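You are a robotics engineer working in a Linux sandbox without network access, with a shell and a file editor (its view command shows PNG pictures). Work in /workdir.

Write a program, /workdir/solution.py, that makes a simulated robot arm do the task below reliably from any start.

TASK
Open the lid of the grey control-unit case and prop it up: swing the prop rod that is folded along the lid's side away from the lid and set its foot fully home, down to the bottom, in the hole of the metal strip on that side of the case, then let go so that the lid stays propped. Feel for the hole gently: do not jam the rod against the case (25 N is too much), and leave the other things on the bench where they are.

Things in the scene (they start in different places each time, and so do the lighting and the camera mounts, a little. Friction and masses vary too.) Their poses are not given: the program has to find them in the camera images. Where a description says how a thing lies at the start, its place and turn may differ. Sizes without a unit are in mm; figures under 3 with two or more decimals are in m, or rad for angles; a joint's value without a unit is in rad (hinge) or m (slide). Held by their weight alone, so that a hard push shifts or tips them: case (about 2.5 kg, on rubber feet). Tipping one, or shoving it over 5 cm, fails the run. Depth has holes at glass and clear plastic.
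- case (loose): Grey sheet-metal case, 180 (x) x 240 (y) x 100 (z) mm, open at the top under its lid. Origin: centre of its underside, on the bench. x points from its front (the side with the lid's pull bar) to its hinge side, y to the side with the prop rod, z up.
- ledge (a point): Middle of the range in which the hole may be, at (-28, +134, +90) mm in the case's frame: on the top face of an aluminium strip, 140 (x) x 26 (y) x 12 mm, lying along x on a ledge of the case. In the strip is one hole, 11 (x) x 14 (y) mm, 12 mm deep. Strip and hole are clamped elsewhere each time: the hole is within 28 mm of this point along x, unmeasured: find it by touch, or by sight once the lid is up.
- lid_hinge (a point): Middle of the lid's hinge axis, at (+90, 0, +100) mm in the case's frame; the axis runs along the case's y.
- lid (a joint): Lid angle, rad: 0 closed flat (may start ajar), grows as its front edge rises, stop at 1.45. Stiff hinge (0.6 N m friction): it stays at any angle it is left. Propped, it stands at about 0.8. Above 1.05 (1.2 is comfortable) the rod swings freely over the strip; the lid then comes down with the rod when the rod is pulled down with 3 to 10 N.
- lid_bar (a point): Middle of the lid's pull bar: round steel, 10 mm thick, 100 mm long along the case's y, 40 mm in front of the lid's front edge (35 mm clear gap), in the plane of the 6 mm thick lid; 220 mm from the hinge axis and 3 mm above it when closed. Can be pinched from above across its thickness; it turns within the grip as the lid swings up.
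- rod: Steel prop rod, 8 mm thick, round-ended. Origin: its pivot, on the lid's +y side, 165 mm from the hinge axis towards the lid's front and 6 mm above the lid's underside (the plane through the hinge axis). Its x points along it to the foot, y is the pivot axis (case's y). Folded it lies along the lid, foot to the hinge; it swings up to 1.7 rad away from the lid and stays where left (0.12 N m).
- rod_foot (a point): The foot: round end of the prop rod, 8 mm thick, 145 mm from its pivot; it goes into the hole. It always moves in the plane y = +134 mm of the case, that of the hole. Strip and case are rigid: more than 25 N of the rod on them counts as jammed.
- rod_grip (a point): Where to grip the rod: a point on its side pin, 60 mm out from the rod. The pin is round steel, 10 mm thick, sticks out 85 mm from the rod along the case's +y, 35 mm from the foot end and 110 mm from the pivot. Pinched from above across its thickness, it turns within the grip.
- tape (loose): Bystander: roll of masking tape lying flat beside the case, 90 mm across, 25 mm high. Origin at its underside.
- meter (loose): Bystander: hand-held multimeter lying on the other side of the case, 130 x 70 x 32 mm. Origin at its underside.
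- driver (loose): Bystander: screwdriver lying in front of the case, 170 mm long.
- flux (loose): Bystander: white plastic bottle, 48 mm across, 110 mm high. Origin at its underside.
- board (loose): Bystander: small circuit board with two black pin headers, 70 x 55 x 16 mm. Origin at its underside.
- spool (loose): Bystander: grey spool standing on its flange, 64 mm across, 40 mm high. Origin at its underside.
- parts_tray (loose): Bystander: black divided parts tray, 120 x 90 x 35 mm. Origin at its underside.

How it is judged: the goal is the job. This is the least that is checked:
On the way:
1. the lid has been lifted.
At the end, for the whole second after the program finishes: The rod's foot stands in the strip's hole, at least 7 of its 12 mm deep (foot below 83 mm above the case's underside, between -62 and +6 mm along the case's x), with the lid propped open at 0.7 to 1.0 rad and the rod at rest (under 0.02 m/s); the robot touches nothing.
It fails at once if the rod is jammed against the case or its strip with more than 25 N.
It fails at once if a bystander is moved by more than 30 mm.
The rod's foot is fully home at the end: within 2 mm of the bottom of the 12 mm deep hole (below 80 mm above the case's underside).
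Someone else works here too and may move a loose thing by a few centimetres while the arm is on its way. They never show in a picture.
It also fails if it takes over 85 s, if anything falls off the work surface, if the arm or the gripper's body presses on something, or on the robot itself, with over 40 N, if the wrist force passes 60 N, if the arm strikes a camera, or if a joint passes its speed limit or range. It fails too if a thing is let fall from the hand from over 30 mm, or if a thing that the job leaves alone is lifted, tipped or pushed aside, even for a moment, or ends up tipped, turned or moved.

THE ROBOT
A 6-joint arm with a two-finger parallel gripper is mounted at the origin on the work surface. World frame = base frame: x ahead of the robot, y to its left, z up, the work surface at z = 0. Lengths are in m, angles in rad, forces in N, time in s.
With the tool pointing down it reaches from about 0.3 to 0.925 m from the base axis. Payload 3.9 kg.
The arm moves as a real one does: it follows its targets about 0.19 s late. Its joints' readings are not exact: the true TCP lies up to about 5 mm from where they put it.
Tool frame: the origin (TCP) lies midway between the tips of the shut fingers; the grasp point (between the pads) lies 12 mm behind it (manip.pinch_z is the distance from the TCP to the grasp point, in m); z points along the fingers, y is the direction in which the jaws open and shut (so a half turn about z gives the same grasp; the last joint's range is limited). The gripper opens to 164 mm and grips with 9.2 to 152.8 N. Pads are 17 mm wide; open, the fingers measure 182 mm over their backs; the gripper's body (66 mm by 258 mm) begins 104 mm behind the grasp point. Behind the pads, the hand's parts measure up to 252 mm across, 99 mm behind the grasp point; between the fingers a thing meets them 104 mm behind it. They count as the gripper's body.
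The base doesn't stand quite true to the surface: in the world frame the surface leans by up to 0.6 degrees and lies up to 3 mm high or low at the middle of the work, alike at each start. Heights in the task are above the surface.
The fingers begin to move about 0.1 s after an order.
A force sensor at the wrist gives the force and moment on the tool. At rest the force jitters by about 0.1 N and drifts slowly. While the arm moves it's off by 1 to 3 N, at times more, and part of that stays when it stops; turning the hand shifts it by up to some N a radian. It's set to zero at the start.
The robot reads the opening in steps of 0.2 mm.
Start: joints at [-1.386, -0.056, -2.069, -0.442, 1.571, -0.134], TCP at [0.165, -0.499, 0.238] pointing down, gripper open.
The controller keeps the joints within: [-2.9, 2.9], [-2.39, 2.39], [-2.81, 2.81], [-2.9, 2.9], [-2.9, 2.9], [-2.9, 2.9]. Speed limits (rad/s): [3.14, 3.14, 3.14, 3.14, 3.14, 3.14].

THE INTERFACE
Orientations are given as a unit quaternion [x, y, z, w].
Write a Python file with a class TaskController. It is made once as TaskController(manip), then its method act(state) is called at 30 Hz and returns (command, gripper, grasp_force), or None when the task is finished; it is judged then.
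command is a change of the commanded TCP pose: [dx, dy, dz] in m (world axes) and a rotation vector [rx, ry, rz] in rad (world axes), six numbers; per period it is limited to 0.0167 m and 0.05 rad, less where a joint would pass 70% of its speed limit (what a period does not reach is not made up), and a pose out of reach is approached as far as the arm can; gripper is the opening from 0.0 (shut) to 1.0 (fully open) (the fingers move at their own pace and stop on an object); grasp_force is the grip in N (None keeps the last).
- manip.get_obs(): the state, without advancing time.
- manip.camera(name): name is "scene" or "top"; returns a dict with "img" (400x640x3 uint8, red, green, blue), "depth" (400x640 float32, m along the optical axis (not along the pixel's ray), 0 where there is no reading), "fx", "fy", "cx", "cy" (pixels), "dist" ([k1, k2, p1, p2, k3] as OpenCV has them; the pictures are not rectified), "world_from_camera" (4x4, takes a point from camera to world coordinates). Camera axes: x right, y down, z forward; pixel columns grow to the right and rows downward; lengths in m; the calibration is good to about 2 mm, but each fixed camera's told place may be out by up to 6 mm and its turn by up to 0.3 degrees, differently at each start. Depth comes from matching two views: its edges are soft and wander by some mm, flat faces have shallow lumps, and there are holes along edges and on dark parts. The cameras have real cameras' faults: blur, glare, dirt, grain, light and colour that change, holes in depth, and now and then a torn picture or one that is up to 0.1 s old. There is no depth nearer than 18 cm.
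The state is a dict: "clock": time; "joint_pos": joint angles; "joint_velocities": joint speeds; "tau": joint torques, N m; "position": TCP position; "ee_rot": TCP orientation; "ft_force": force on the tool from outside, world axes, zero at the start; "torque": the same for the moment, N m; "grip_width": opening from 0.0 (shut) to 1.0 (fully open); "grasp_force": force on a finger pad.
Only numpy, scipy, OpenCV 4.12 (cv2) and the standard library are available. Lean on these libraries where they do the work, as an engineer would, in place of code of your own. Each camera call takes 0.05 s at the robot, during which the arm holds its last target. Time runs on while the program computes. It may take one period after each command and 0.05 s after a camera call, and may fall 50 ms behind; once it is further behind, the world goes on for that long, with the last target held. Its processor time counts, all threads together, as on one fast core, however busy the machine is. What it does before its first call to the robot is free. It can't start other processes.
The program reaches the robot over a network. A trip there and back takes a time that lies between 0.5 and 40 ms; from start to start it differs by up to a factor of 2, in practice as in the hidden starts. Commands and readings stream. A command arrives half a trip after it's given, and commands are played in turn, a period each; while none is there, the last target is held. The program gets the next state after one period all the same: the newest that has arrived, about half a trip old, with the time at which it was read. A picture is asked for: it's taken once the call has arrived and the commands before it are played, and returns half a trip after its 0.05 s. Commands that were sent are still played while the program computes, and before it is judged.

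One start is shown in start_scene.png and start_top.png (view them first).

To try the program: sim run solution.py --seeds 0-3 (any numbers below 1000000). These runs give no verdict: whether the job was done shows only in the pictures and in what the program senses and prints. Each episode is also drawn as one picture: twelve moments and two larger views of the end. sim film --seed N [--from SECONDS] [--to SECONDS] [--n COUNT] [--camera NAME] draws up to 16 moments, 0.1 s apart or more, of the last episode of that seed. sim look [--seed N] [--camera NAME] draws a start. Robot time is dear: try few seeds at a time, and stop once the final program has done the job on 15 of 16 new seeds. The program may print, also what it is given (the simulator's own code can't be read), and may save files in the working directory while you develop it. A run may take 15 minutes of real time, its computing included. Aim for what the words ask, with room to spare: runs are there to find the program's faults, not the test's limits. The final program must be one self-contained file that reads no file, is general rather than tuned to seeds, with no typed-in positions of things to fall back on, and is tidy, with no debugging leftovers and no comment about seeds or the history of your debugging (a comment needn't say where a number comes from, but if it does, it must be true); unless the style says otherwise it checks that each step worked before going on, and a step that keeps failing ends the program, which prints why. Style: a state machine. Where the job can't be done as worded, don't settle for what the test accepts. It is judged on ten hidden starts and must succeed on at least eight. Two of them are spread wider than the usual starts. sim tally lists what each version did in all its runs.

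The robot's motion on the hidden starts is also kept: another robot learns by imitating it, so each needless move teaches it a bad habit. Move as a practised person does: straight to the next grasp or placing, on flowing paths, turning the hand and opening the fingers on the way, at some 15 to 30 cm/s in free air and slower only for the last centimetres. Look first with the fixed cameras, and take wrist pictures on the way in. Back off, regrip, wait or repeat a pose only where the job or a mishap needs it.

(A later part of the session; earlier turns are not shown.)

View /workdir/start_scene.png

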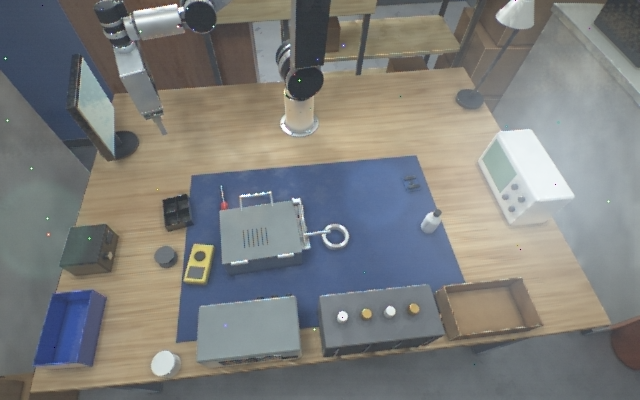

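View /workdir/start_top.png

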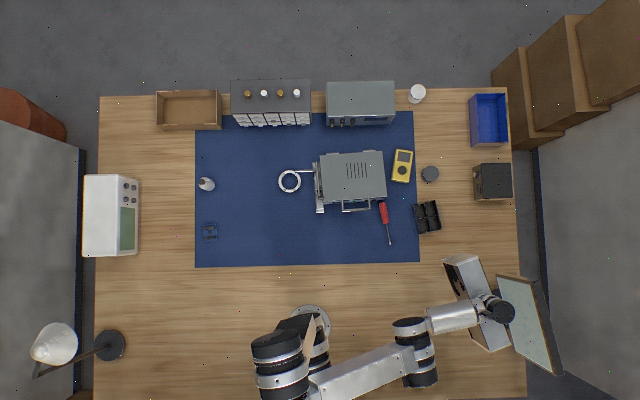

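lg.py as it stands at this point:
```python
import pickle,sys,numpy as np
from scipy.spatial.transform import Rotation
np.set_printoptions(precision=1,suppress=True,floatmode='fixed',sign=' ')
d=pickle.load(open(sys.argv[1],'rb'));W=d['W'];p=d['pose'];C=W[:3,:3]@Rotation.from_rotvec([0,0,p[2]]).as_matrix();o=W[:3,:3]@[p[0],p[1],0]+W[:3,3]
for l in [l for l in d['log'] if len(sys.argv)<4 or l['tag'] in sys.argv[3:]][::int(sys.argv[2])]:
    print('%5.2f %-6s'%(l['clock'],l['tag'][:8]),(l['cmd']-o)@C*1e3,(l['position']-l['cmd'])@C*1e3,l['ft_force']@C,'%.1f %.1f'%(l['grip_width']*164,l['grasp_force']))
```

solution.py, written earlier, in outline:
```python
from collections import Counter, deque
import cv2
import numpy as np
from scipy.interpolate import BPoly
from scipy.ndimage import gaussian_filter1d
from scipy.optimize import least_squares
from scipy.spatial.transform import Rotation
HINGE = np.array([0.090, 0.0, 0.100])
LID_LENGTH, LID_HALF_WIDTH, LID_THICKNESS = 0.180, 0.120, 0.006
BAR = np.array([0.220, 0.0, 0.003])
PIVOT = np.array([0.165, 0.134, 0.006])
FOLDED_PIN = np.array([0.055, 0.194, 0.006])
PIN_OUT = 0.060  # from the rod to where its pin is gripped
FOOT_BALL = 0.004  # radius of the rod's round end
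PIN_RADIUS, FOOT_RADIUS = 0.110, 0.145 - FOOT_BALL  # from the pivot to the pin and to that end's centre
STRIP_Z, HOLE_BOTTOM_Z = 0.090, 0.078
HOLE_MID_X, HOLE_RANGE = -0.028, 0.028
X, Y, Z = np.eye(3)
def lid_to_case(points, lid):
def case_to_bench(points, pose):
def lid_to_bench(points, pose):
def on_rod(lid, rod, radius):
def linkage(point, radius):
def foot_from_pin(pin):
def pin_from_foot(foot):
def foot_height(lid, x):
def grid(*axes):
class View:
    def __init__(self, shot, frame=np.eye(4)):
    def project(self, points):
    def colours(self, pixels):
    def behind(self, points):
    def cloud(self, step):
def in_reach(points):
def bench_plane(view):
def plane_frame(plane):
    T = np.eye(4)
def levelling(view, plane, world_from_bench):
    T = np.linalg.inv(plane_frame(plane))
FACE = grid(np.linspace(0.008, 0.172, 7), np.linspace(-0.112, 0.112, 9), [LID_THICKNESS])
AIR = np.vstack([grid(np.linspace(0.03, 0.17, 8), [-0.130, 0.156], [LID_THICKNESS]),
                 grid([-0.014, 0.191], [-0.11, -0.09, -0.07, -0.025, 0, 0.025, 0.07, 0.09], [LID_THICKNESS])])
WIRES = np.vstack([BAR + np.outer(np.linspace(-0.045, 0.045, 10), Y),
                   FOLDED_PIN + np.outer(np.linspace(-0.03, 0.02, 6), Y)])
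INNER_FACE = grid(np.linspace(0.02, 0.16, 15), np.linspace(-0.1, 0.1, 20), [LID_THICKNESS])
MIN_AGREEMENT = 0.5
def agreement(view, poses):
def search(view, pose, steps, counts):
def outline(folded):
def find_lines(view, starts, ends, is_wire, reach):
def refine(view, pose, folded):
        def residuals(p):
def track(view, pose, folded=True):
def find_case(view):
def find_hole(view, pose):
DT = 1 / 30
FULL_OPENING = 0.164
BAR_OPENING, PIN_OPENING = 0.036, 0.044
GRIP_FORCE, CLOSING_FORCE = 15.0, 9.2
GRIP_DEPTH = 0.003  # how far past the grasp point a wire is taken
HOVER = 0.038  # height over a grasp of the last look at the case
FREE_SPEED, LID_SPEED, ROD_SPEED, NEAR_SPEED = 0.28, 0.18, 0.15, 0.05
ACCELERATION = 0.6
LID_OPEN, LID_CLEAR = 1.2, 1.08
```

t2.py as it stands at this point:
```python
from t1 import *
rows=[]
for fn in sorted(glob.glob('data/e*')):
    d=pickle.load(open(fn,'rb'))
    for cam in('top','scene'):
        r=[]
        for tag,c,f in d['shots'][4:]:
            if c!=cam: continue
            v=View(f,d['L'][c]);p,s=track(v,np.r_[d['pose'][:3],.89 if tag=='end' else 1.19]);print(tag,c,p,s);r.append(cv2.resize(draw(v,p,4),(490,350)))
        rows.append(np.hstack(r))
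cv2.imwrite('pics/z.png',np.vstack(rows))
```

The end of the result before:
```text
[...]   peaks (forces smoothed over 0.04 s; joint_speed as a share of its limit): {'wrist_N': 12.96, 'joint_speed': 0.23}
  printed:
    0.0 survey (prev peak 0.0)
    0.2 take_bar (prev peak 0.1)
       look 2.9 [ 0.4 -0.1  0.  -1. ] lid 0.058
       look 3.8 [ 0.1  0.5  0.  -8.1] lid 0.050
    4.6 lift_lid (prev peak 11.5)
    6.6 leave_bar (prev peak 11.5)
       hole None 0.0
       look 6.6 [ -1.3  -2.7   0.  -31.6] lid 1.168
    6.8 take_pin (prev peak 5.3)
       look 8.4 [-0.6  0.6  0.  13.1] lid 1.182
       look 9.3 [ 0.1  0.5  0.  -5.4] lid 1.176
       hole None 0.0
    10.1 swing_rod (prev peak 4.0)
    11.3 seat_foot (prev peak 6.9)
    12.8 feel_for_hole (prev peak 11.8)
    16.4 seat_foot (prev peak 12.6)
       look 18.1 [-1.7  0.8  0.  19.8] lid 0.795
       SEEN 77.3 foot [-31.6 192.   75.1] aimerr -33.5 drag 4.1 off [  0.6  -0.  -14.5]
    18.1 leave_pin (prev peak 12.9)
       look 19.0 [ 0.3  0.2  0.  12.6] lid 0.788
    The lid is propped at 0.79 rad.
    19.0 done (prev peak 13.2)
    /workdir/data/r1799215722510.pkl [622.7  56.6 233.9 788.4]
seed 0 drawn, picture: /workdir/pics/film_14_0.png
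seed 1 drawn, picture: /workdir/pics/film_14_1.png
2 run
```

```bash
cd /workdir; cat > t3.py <<'E'
from solution import *
import pickle,glob,sys
ims=[]
for fn in sys.argv[1:]:
    d=pickle.load(open(fn,'rb'))
    for sh in d['shots'][2:]:
        if sh[1]!='top' or sh[0] in('app','end'):continue
        pose=sh[3] if len(sh)>3 else d['pose'];v=View(sh[2],d['L']['top'])
        P=case_to_bench(grid(np.arange(.08,-.13,-.0005),np.arange(.175,.095,-.0005),[.09]),pose).reshape(420,-1,3)
        im=np.ascontiguousarray(v.colours(v.project(P)[0])[...,::-1].astype(np.uint8));h=find_hole(v,pose)
        if h is not None:
            i,j=np.unravel_index(np.linalg.norm(P-h,axis=2).argmin(),P.shape[:2]);cv2.circle(im,(int(j),int(i)),2,(0,0,255),-1)
        cv2.putText(im,fn[-9:-4]+sh[0],(0,12),0,.4,(0,255,255));ims.append(im)
while len(ims)%12: ims.append(ims[0]*0)
cv2.imwrite('pics/z.png',np.vstack([np.hstack(ims[i:i+12]) for i in range(0,len(ims),12)]))
E
python3 t3.py data/e* data/r*; python3 lg.py data/r1799215718826.pkl 2 | sed -n '44,85p;118,210p'
```

View /workdir/pics/z.png

View /workdir/pics/film_14_1.png

```text
 3.10 take_bar [-125.1    0.6  120.5] [  0.1   0.3  10.5] [ 0.6  0.7  0.2] 36.1 0.0
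 3.17 take_bar [-125.1    0.6  117.9] [ 0.1  0.1  9.9] [-0.1 -0.1 -0.5] 36.1 0.0
 3.23 take_bar [-125.1    0.6  117.4] [ 0.1  0.0  7.1] [ 0.6 -0.4 -0.3] 36.1 0.0
 3.36 take_bar [-125.1    0.6  117.4] [-0.1 -0.1  2.3] [ 0.1 -0.5 -0.8] 34.9 0.0
 3.42 take_bar [-125.1    0.6  117.4] [-0.0 -0.1  1.2] [-0.1 -0.1 -0.3] 30.0 0.0
 3.49 take_bar [-125.1    0.6  117.4] [ 0.0 -0.1  0.7] [-0.0  0.3 -0.2] 28.4 0.0
 3.56 take_bar [-125.1    0.6  117.4] [ 0.1 -0.2  0.5] [-0.0 -0.0 -0.1] 28.2 0.0
 3.62 take_bar [-125.1    0.6  117.4] [ 0.1 -0.2  0.4] [-0.1  0.1 -0.3] 26.0 0.0
 3.69 take_bar [-125.1    0.6  117.4] [ 0.1 -0.2  0.3] [-0.0  0.1 -0.1] 23.1 0.0
 3.76 take_bar [-125.1    0.6  117.4] [ 0.1 -0.2  0.3] [-0.1  0.1 -0.1] 19.7 0.0
 3.83 take_bar [-125.1    0.6  117.4] [ 0.1 -0.2  0.2] [-0.0  0.1 -0.1] 16.3 0.0
 3.89 take_bar [-123.7    0.6  117.4] [-0.9  0.1  0.4] [ 7.3 -0.5 -5.6] 13.2 3.6
 3.96 take_bar [-123.0    0.6  117.4] [-1.3  0.2  0.3] [ 8.1  0.1 -2.4] 9.9 4.2
 4.03 take_bar [-123.6    0.6  117.4] [-0.8  0.2 -0.0] [ 2.3  0.9  0.5] 9.6 9.2
 4.09 lift_lid [-123.7    0.6  117.9] [-0.7  0.2 -0.9] [-1.3  1.2  0.9] 9.6 9.2
 4.16 lift_lid [-123.4    0.7  119.8] [-0.9  0.1 -2.9] [-1.8  1.7  0.8] 9.4 15.0
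 4.22 lift_lid [-122.8    0.8  123.2] [-1.6  0.0 -6.3] [-0.1  1.7 -1.9] 9.4 15.0
 4.29 lift_lid [-121.6    0.7  128.0] [ -2.7   0.1 -10.4] [ 2.2  1.2 -5.9] 9.4 15.0
 4.36 lift_lid [-120.4    0.8  134.5] [ -3.6   0.0 -14.8] [ 0.3  1.3 -6.4] 9.4 15.0
 4.42 lift_lid [-118.5    0.9  142.3] [ -5.0  -0.0 -19.3] [-2.1  1.8 -6.0] 9.4 15.0
 4.49 lift_lid [-116.0    1.0  151.5] [ -6.6  -0.2 -23.9] [-3.7  2.6 -5.6] 9.4 15.0
 4.56 lift_lid [-112.6    1.2  162.1] [ -8.7  -0.3 -28.5] [-5.5  3.1 -5.7] 9.4 15.0
 4.62 lift_lid [-108.6    1.1  173.3] [-11.1  -0.2 -32.4] [-7.4  1.7 -4.2] 9.4 15.0
 4.69 lift_lid [-104.1    1.0  184.3] [-13.2  -0.2 -34.7] [-10.2   0.9  -3.3] 9.4 15.0
 4.76 lift_lid [-98.9   1.1 194.9] [-15.1  -0.3 -35.5] [-9.8  1.2 -2.4] 9.4 15.0
 4.83 lift_lid [-93.0   1.3 205.2] [-16.9  -0.5 -35.2] [-9.3  2.5 -2.7] 9.4 15.0
 4.89 lift_lid [-86.6   1.4 215.3] [-18.6  -0.6 -34.6] [-9.2  2.5 -0.6] 9.4 15.0
 4.96 lift_lid [-79.8   1.5 225.0] [-20.3  -0.7 -33.7] [-9.9  3.0  0.0] 9.4 15.0
 5.03 lift_lid [-72.1   1.6 234.1] [-22.3  -0.7 -32.3] [-7.4  2.5 -2.5] 9.4 15.0
 5.09 lift_lid [-63.6   1.7 242.6] [-24.1  -0.7 -30.0] [-4.7  2.6 -4.6] 9.4 15.0
 5.16 lift_lid [-55.1   1.6 250.8] [-25.5  -0.6 -28.3] [-6.3  1.4 -4.2] 9.4 15.0
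 5.22 lift_lid [-46.5   1.6 259.0] [-26.7  -0.6 -27.2] [-7.9  1.2  1.6] 9.4 15.0
 5.29 lift_lid [-37.5   1.7 266.6] [-27.8  -0.7 -25.9] [-10.2   1.9   3.1] 9.4 15.0
 5.36 lift_lid [-27.8   2.0 273.5] [-29.1  -0.9 -24.1] [-8.6  3.7  2.8] 9.4 15.0
 5.42 lift_lid [-18.1   2.1 279.2] [-30.0  -0.9 -21.6] [-6.4  3.1 -0.8] 9.4 15.0
 5.49 lift_lid [ -9.8   2.0 283.9] [-29.2  -0.7 -18.8] [-6.0  1.2  0.9] 9.4 15.0
 5.56 lift_lid [ -2.8   2.1 287.8] [-26.9  -0.8 -15.7] [-5.9  2.3  3.2] 9.4 15.0
 5.62 lift_lid [   3.1    2.2  290.6] [-23.9  -0.9 -12.6] [-6.0  2.4  1.9] 9.4 15.0
 5.69 lift_lid [   7.7    2.2  292.6] [-20.4  -0.9  -9.6] [-4.3  1.8  2.0] 9.4 15.0
 5.76 lift_lid [  10.9    2.1  293.8] [-16.6  -0.8  -7.0] [-3.8  0.3  0.6] 9.4 15.0
 5.83 lift_lid [  12.7    2.1  294.6] [-12.4  -0.7  -4.7] [-3.7  0.4  1.1] 9.4 15.0
 5.89 lift_lid [  13.1    2.1  294.9] [-7.9 -0.7 -2.8] [-4.3  0.3  2.9] 9.4 15.0
 8.24 take_pin [  75.0  195.5  153.5] [  0.6   0.6  11.1] [ 0.2 -0.0  0.3] 44.1 0.0
 8.31 take_pin [  75.0  195.5  150.2] [  0.5   0.4  11.0] [ 0.0 -0.3 -0.0] 44.1 0.0
 8.38 take_pin [  75.0  195.5  146.9] [  0.4   0.3  10.9] [-0.1 -0.8 -0.0] 44.1 0.0
 8.44 take_pin [  74.9  195.5  143.5] [  0.3   0.1  10.8] [-0.3 -0.5  0.0] 44.1 0.0
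 8.51 take_pin [  74.9  195.5  140.2] [  0.2   0.0  10.7] [-0.0  1.0 -0.1] 44.1 0.0
 8.57 take_pin [  74.9  195.5  138.6] [ 0.2 -0.0  9.0] [ 0.3 -0.2 -0.7] 44.1 0.0
 8.64 take_pin [  74.9  195.5  138.6] [ 0.1 -0.1  5.7] [ 0.2 -1.0 -0.5] 44.1 0.0
 8.81 take_pin [  74.9  195.5  138.6] [-0.0 -0.2  1.1] [ 0.4  0.1 -0.6] 34.7 0.0
 8.88 take_pin [  74.9  195.5  138.6] [ 0.1 -0.2  0.7] [ 0.2  0.0 -0.4] 29.8 0.0
 8.94 take_pin [  74.9  195.5  138.6] [ 0.1 -0.2  0.5] [ 0.1 -0.0 -0.1] 28.4 0.0
 9.01 take_pin [  74.9  195.5  138.6] [ 0.1 -0.2  0.4] [ 0.1 -0.0  0.1] 26.0 0.0
 9.07 take_pin [  74.9  195.5  138.6] [ 0.1 -0.2  0.3] [ 0.1 -0.1  0.0] 23.1 0.0
 9.14 take_pin [  74.9  195.5  138.6] [ 0.1 -0.2  0.3] [ 0.1 -0.0  0.1] 19.7 0.0
 9.21 take_pin [  74.9  195.5  138.6] [ 0.1 -0.2  0.3] [ 0.0 -0.2 -0.0] 16.3 0.0
 9.28 take_pin [  74.9  195.5  138.6] [ 0.1 -0.2  0.2] [ 0.1 -0.0  0.1] 13.0 0.0
 9.34 take_pin [  74.8  195.5  138.6] [ 0.2 -0.2  0.2] [-1.9 -0.4  2.3] 9.6 3.8
 9.41 swing_ro [  74.5  195.5  138.5] [ 0.5 -0.2  0.3] [-1.9 -0.2  2.5] 9.6 9.2
 9.47 swing_ro [  73.4  195.5  138.1] [ 1.5 -0.2  0.7] [-1.5 -0.3  3.0] 9.4 15.0
 9.54 swing_ro [  71.6  195.5  137.4] [ 3.4 -0.2  1.4] [-0.7 -0.3  4.7] 9.4 15.0
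 9.61 swing_ro [  68.9  195.5  136.4] [ 5.7 -0.2  2.2] [-0.0  0.0  6.7] 9.4 15.0
 9.68 swing_ro [  65.4  195.5  135.3] [ 8.2 -0.3  2.9] [ 0.2  1.3  6.8] 9.4 15.0
 9.74 swing_ro [  61.0  195.7  134.0] [10.9 -0.5  3.6] [ 0.7  2.8  6.2] 9.4 15.0
 9.81 swing_ro [  55.7  195.8  132.7] [13.7 -0.6  4.0] [ 1.2  2.8  5.2] 9.4 15.0
 9.88 swing_ro [  49.5  195.9  131.5] [16.4 -0.7  4.0] [ 1.4  3.0  4.3] 9.4 15.0
 9.94 swing_ro [  42.4  195.9  130.5] [19.0 -0.7  3.6] [ 1.7  2.7  2.7] 9.4 15.0
10.01 swing_ro [  34.4  195.9  129.8] [21.5 -0.7  3.1] [ 1.7  2.1  0.9] 9.4 15.0
10.07 swing_ro [  26.5  195.9  129.1] [23.1 -0.7  2.5] [ 2.8  1.8  0.7] 9.4 15.0
10.14 swing_ro [  19.5  195.9  128.4] [23.0 -0.7  2.3] [ 2.9  1.5  0.1] 9.4 15.0
10.21 swing_ro [  13.5  195.9  127.0] [21.9 -0.6  2.9] [ 1.3  0.9  2.7] 9.4 15.0
10.28 swing_ro [   8.6  195.9  125.0] [19.8 -0.6  4.6] [ 1.6 -0.3  3.6] 9.4 15.0
10.34 swing_ro [   5.1  195.9  122.2] [16.7 -0.6  6.3] [ 2.5 -0.5  2.2] 9.4 15.0
10.41 swing_ro [   2.9  195.9  119.5] [12.9 -0.6  7.5] [ 1.5  0.1  3.2] 9.4 15.0
10.47 swing_ro [   1.6  195.9  117.1] [ 9.3 -0.6  7.7] [ 2.7 -0.5  2.7] 9.4 15.0
10.54 swing_ro [   0.9  195.9  115.4] [ 6.3 -0.5  7.0] [ 2.7 -1.4  2.8] 9.4 15.0
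10.61 swing_ro [   0.6  195.8  114.5] [ 4.0 -0.5  5.5] [ 2.1 -1.9  2.5] 9.4 15.0
10.68 seat_foo [   0.4  195.8  114.0] [ 2.5 -0.5  4.2] [ 1.7 -1.9  3.3] 9.4 15.0
10.74 seat_foo [   0.2  195.8  113.4] [ 1.8 -0.4  3.6] [ 1.6 -2.1  3.7] 9.4 15.0
10.81 seat_foo [   0.0  195.7  112.9] [ 1.4 -0.3  3.1] [ 1.0 -2.3  3.8] 9.4 15.0
10.88 seat_foo [ -0.1 195.7 112.4] [ 1.1 -0.4  2.7] [ 0.8 -1.9  4.0] 9.4 15.0
10.94 seat_foo [ -0.3 195.7 111.9] [ 0.9 -0.4  2.4] [ 0.9 -1.8  4.0] 9.4 15.0
11.01 seat_foo [ -0.5 195.7 111.4] [ 0.8 -0.4  2.2] [ 0.7 -1.7  4.3] 9.4 15.0
11.07 seat_foo [ -0.6 195.7 110.9] [ 0.8 -0.4  2.1] [ 0.4 -1.6  4.3] 9.4 15.0
11.14 seat_foo [ -0.8 195.6 110.5] [ 0.7 -0.3  1.9] [-0.2 -1.8  4.9] 9.4 15.0
11.21 seat_foo [ -0.9 195.6 109.9] [ 0.7 -0.3  1.9] [ 0.2 -1.8  4.2] 9.4 15.0
11.28 seat_foo [ -1.1 195.6 109.5] [ 0.6 -0.2  1.8] [-0.2 -2.1  4.7] 9.4 15.0
11.34 seat_foo [ -1.2 195.5 109.0] [ 0.6 -0.2  1.7] [-0.2 -2.1  4.6] 9.4 15.0
11.41 seat_foo [ -1.4 195.4 108.5] [ 0.6 -0.1  1.8] [ 0.4 -2.4  4.1] 9.4 15.0
11.47 seat_foo [ -1.6 195.4 107.9] [ 0.5 -0.1  1.8] [ 0.2 -2.3  4.0] 9.4 15.0
11.54 seat_foo [ -1.7 195.3 107.5] [ 0.5  0.0  1.7] [ 0.1 -2.5  4.7] 9.4 15.0
11.61 seat_foo [ -1.8 195.2 107.3] [ 0.5  0.1  1.5] [-0.5 -2.6  6.6] 9.4 15.0
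11.68 seat_foo [ -1.8 195.1 107.4] [ 0.5  0.2  1.2] [-1.7 -2.9  9.1] 9.4 15.0
11.74 seat_foo [ -1.8 195.0 107.3] [ 0.5  0.3  1.0] [-1.8 -2.9 10.0] 9.4 15.0
11.81 seat_foo [ -1.8 195.0 107.3] [ 0.5  0.4  0.9] [-2.3 -2.8 10.7] 9.4 15.0
11.88 seat_foo [ -1.8 194.9 107.3] [ 0.5  0.4  0.9] [-2.4 -2.8 10.9] 9.4 15.0
11.94 seat_foo [ -1.8 194.8 107.3] [ 0.5  0.5  0.9] [-2.2 -2.6 11.0] 9.4 15.0
12.01 seat_foo [ -1.8 194.7 107.2] [ 0.5  0.6  1.0] [-2.1 -2.8 11.0] 9.4 15.0
12.07 seat_foo [ -1.8 194.6 107.2] [ 0.5  0.7  1.0] [-2.1 -2.7 11.1] 9.4 15.0
12.14 feel_for [ -2.4 194.6 107.4] [ 1.1  0.7  0.8] [-2.0 -2.7 11.2] 9.4 15.0
12.21 feel_for [ -2.9 194.5 107.6] [ 1.6  0.8  0.5] [-1.6 -2.7 11.6] 9.4 15.0
12.28 feel_for [ -3.4 194.5 107.9] [ 2.0  0.8  0.1] [-0.6 -2.2 12.1] 9.4 15.0
12.34 feel_for [ -4.0 194.5 108.0] [ 2.3  0.8  0.0] [-0.4 -2.0 10.8] 9.4 15.0
12.41 feel_for [ -4.7 194.5 107.6] [ 2.3  0.8  0.2] [-1.2 -1.7  7.5] 9.4 15.0
12.47 feel_for [ -5.0 194.5 107.1] [ 1.7  0.8  0.3] [-0.6 -1.2  5.0] 9.4 15.0
12.54 feel_for [ -5.1 194.5 106.7] [ 0.9  0.8  0.4] [ 0.7 -0.5  3.8] 9.4 15.0
12.61 feel_for [ -5.2 194.5 106.4] [ 0.3  0.8  0.3] [ 0.6 -0.0  3.4] 9.4 15.0
12.68 feel_for [ -5.3 194.5 106.0] [ 0.1  0.7  0.5] [ 0.8 -0.1  3.3] 9.4 15.0
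12.74 feel_for [ -5.4 194.5 105.7] [ 0.1  0.7  0.7] [ 0.8  0.5  3.6] 9.4 15.0
12.81 feel_for [ -5.5 194.5 105.3] [ 0.2  0.7  0.9] [ 0.9  1.4  3.5] 9.4 15.0
12.88 feel_for [ -5.6 194.5 105.0] [ 0.2  0.6  1.2] [ 0.9  1.8  3.5] 9.4 15.0
12.94 feel_for [ -5.7 194.6 104.7] [ 0.3  0.5  1.5] [ 1.0  2.2  3.5] 9.4 15.0
13.01 feel_for [ -5.8 194.7 104.3] [ 0.4  0.4  1.8] [ 1.0  2.4  3.8] 9.4 15.0
13.07 feel_for [ -5.9 194.8 104.0] [ 0.5  0.3  1.8] [ 1.1  2.8  3.8] 9.4 15.0
13.14 feel_for [ -6.0 194.9 103.7] [ 0.4  0.2  1.7] [ 0.8  2.7  3.9] 9.4 15.0
13.21 seat_foo [ -6.1 195.0 103.1] [ 0.5  0.1  1.8] [ 0.7  3.0  4.0] 9.4 15.0
13.28 seat_foo [ -6.3 195.1 102.6] [ 0.5 -0.1  1.9] [ 0.2  3.3  3.7] 9.4 15.0
13.34 seat_foo [ -6.4 195.3 102.1] [ 0.5 -0.2  1.9] [ 0.1  3.3  4.3] 9.4 15.0
13.41 seat_foo [ -6.6 195.4 101.6] [ 0.6 -0.4  1.9] [-0.1  3.7  4.3] 9.4 15.0
13.47 seat_foo [ -6.7 195.6 101.1] [ 0.6 -0.7  1.8] [-0.3  4.0  4.2] 9.4 15.0
13.54 seat_foo [ -6.9 195.8 100.6] [ 0.6 -0.9  1.8] [-0.3  4.2  4.1] 9.4 15.0
13.61 seat_foo [ -7.0 195.9 100.1] [ 0.6 -0.9  1.8] [-0.2  3.3  4.2] 9.4 15.0
13.68 seat_foo [ -7.2 195.9  99.5] [ 0.6 -0.9  1.8] [ 0.2  2.5  4.1] 9.4 15.0
13.74 seat_foo [ -7.3 195.9  99.0] [ 0.6 -0.8  1.8] [-0.1  1.9  4.1] 9.4 15.0
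13.81 seat_foo [ -7.4 195.8  98.5] [ 0.5 -0.7  1.7] [-0.4  1.2  4.4] 9.4 15.0
13.88 seat_foo [ -7.6 195.8  97.9] [ 0.5 -0.7  1.8] [-0.2  1.1  4.0] 9.4 15.0
13.94 seat_foo [ -7.7 195.8  97.5] [ 0.5 -0.7  1.7] [-0.6  0.5  4.2] 9.4 15.0
14.01 seat_foo [ -7.8 195.8  97.0] [ 0.5 -0.7  1.7] [-0.5  0.2  4.6] 9.4 15.0
14.07 seat_foo [ -8.0 195.8  96.4] [ 0.5 -0.7  1.7] [-0.1  0.1  4.2] 9.4 15.0
14.14 seat_foo [ -8.1 195.8  95.9] [ 0.5 -0.7  1.8] [-0.3 -0.3  3.9] 9.4 15.0
14.21 seat_foo [ -8.2 195.8  95.4] [ 0.5 -0.6  1.7] [-0.2 -0.8  4.4] 9.4 15.0
14.28 seat_foo [ -8.4 195.8  94.9] [ 0.5 -0.6  1.8] [-0.3 -1.2  4.3] 9.4 15.0
14.34 seat_foo [ -8.4 195.8  94.9] [ 0.5 -0.6  1.4] [-1.6 -1.7  7.1] 9.4 15.0
14.41 seat_foo [ -8.3 195.7  95.0] [ 0.5 -0.5  1.0] [-2.9 -2.4 10.1] 9.4 15.0
14.47 seat_foo [ -8.3 195.6  95.1] [ 0.6 -0.4  0.8] [-2.8 -2.4 10.6] 9.4 15.0
Traceback (most recent call last):
  File "/workdir/t3.py", line 9, in <module>
    P=case_to_bench(grid(np.arange(.08,-.13,-.0005),np.arange(.175,.095,-.0005),[.09]),pose).reshape(420,-1,3)
ValueError: cannot reshape array of size 202080 into shape (420,newaxis,3)
```

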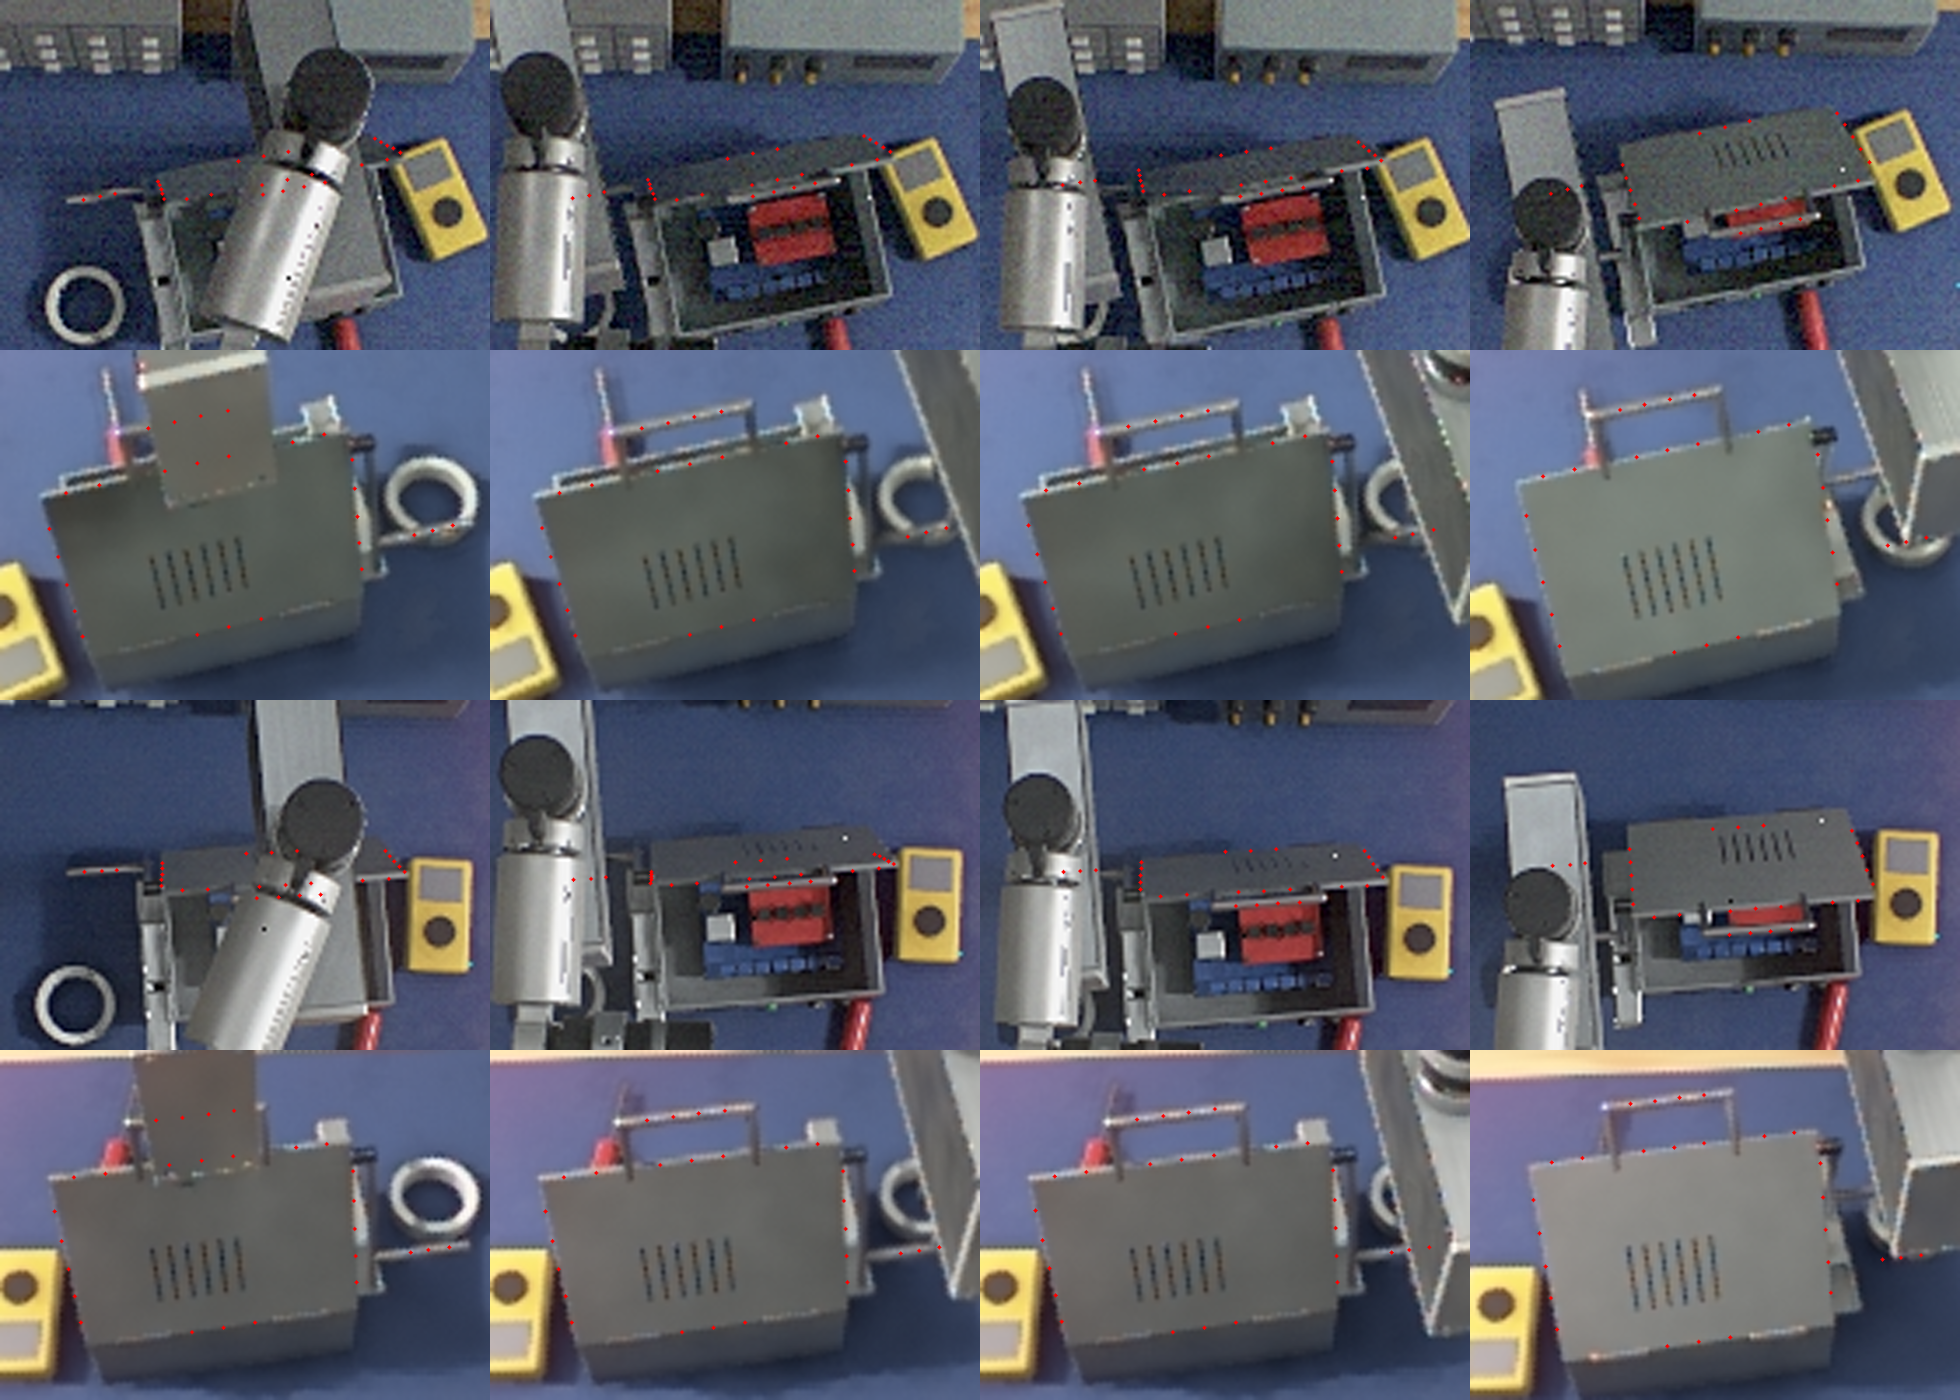

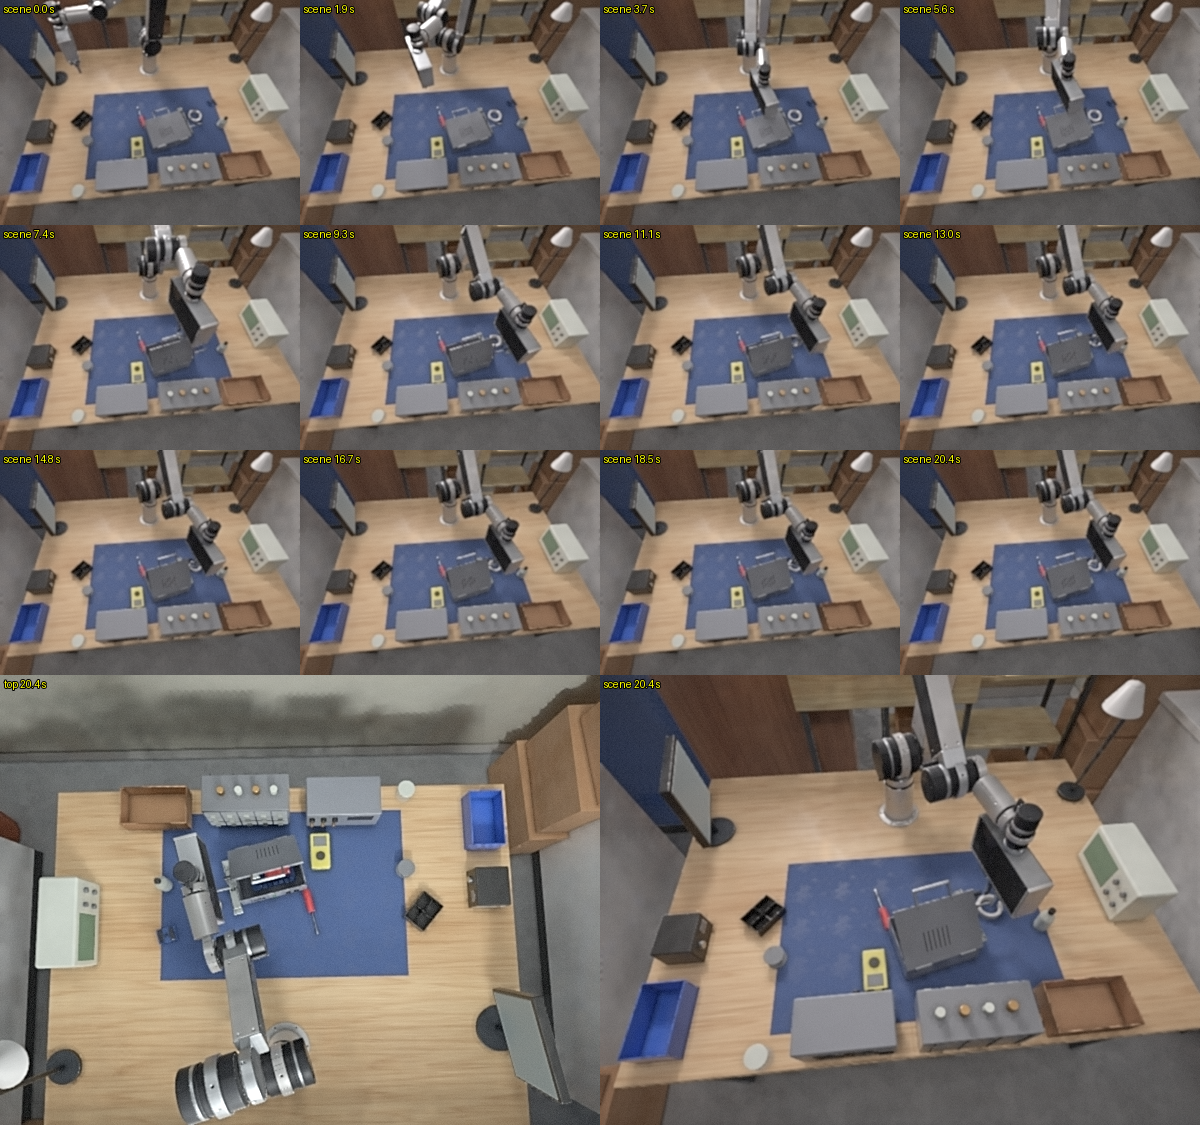

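```bash
cd /workdir; sed -i 's/reshape(420,-1,3)/reshape(-1,160,3)/' t3.py; python3 t3.py data/e* data/r*
```

View /workdir/pics/z.png

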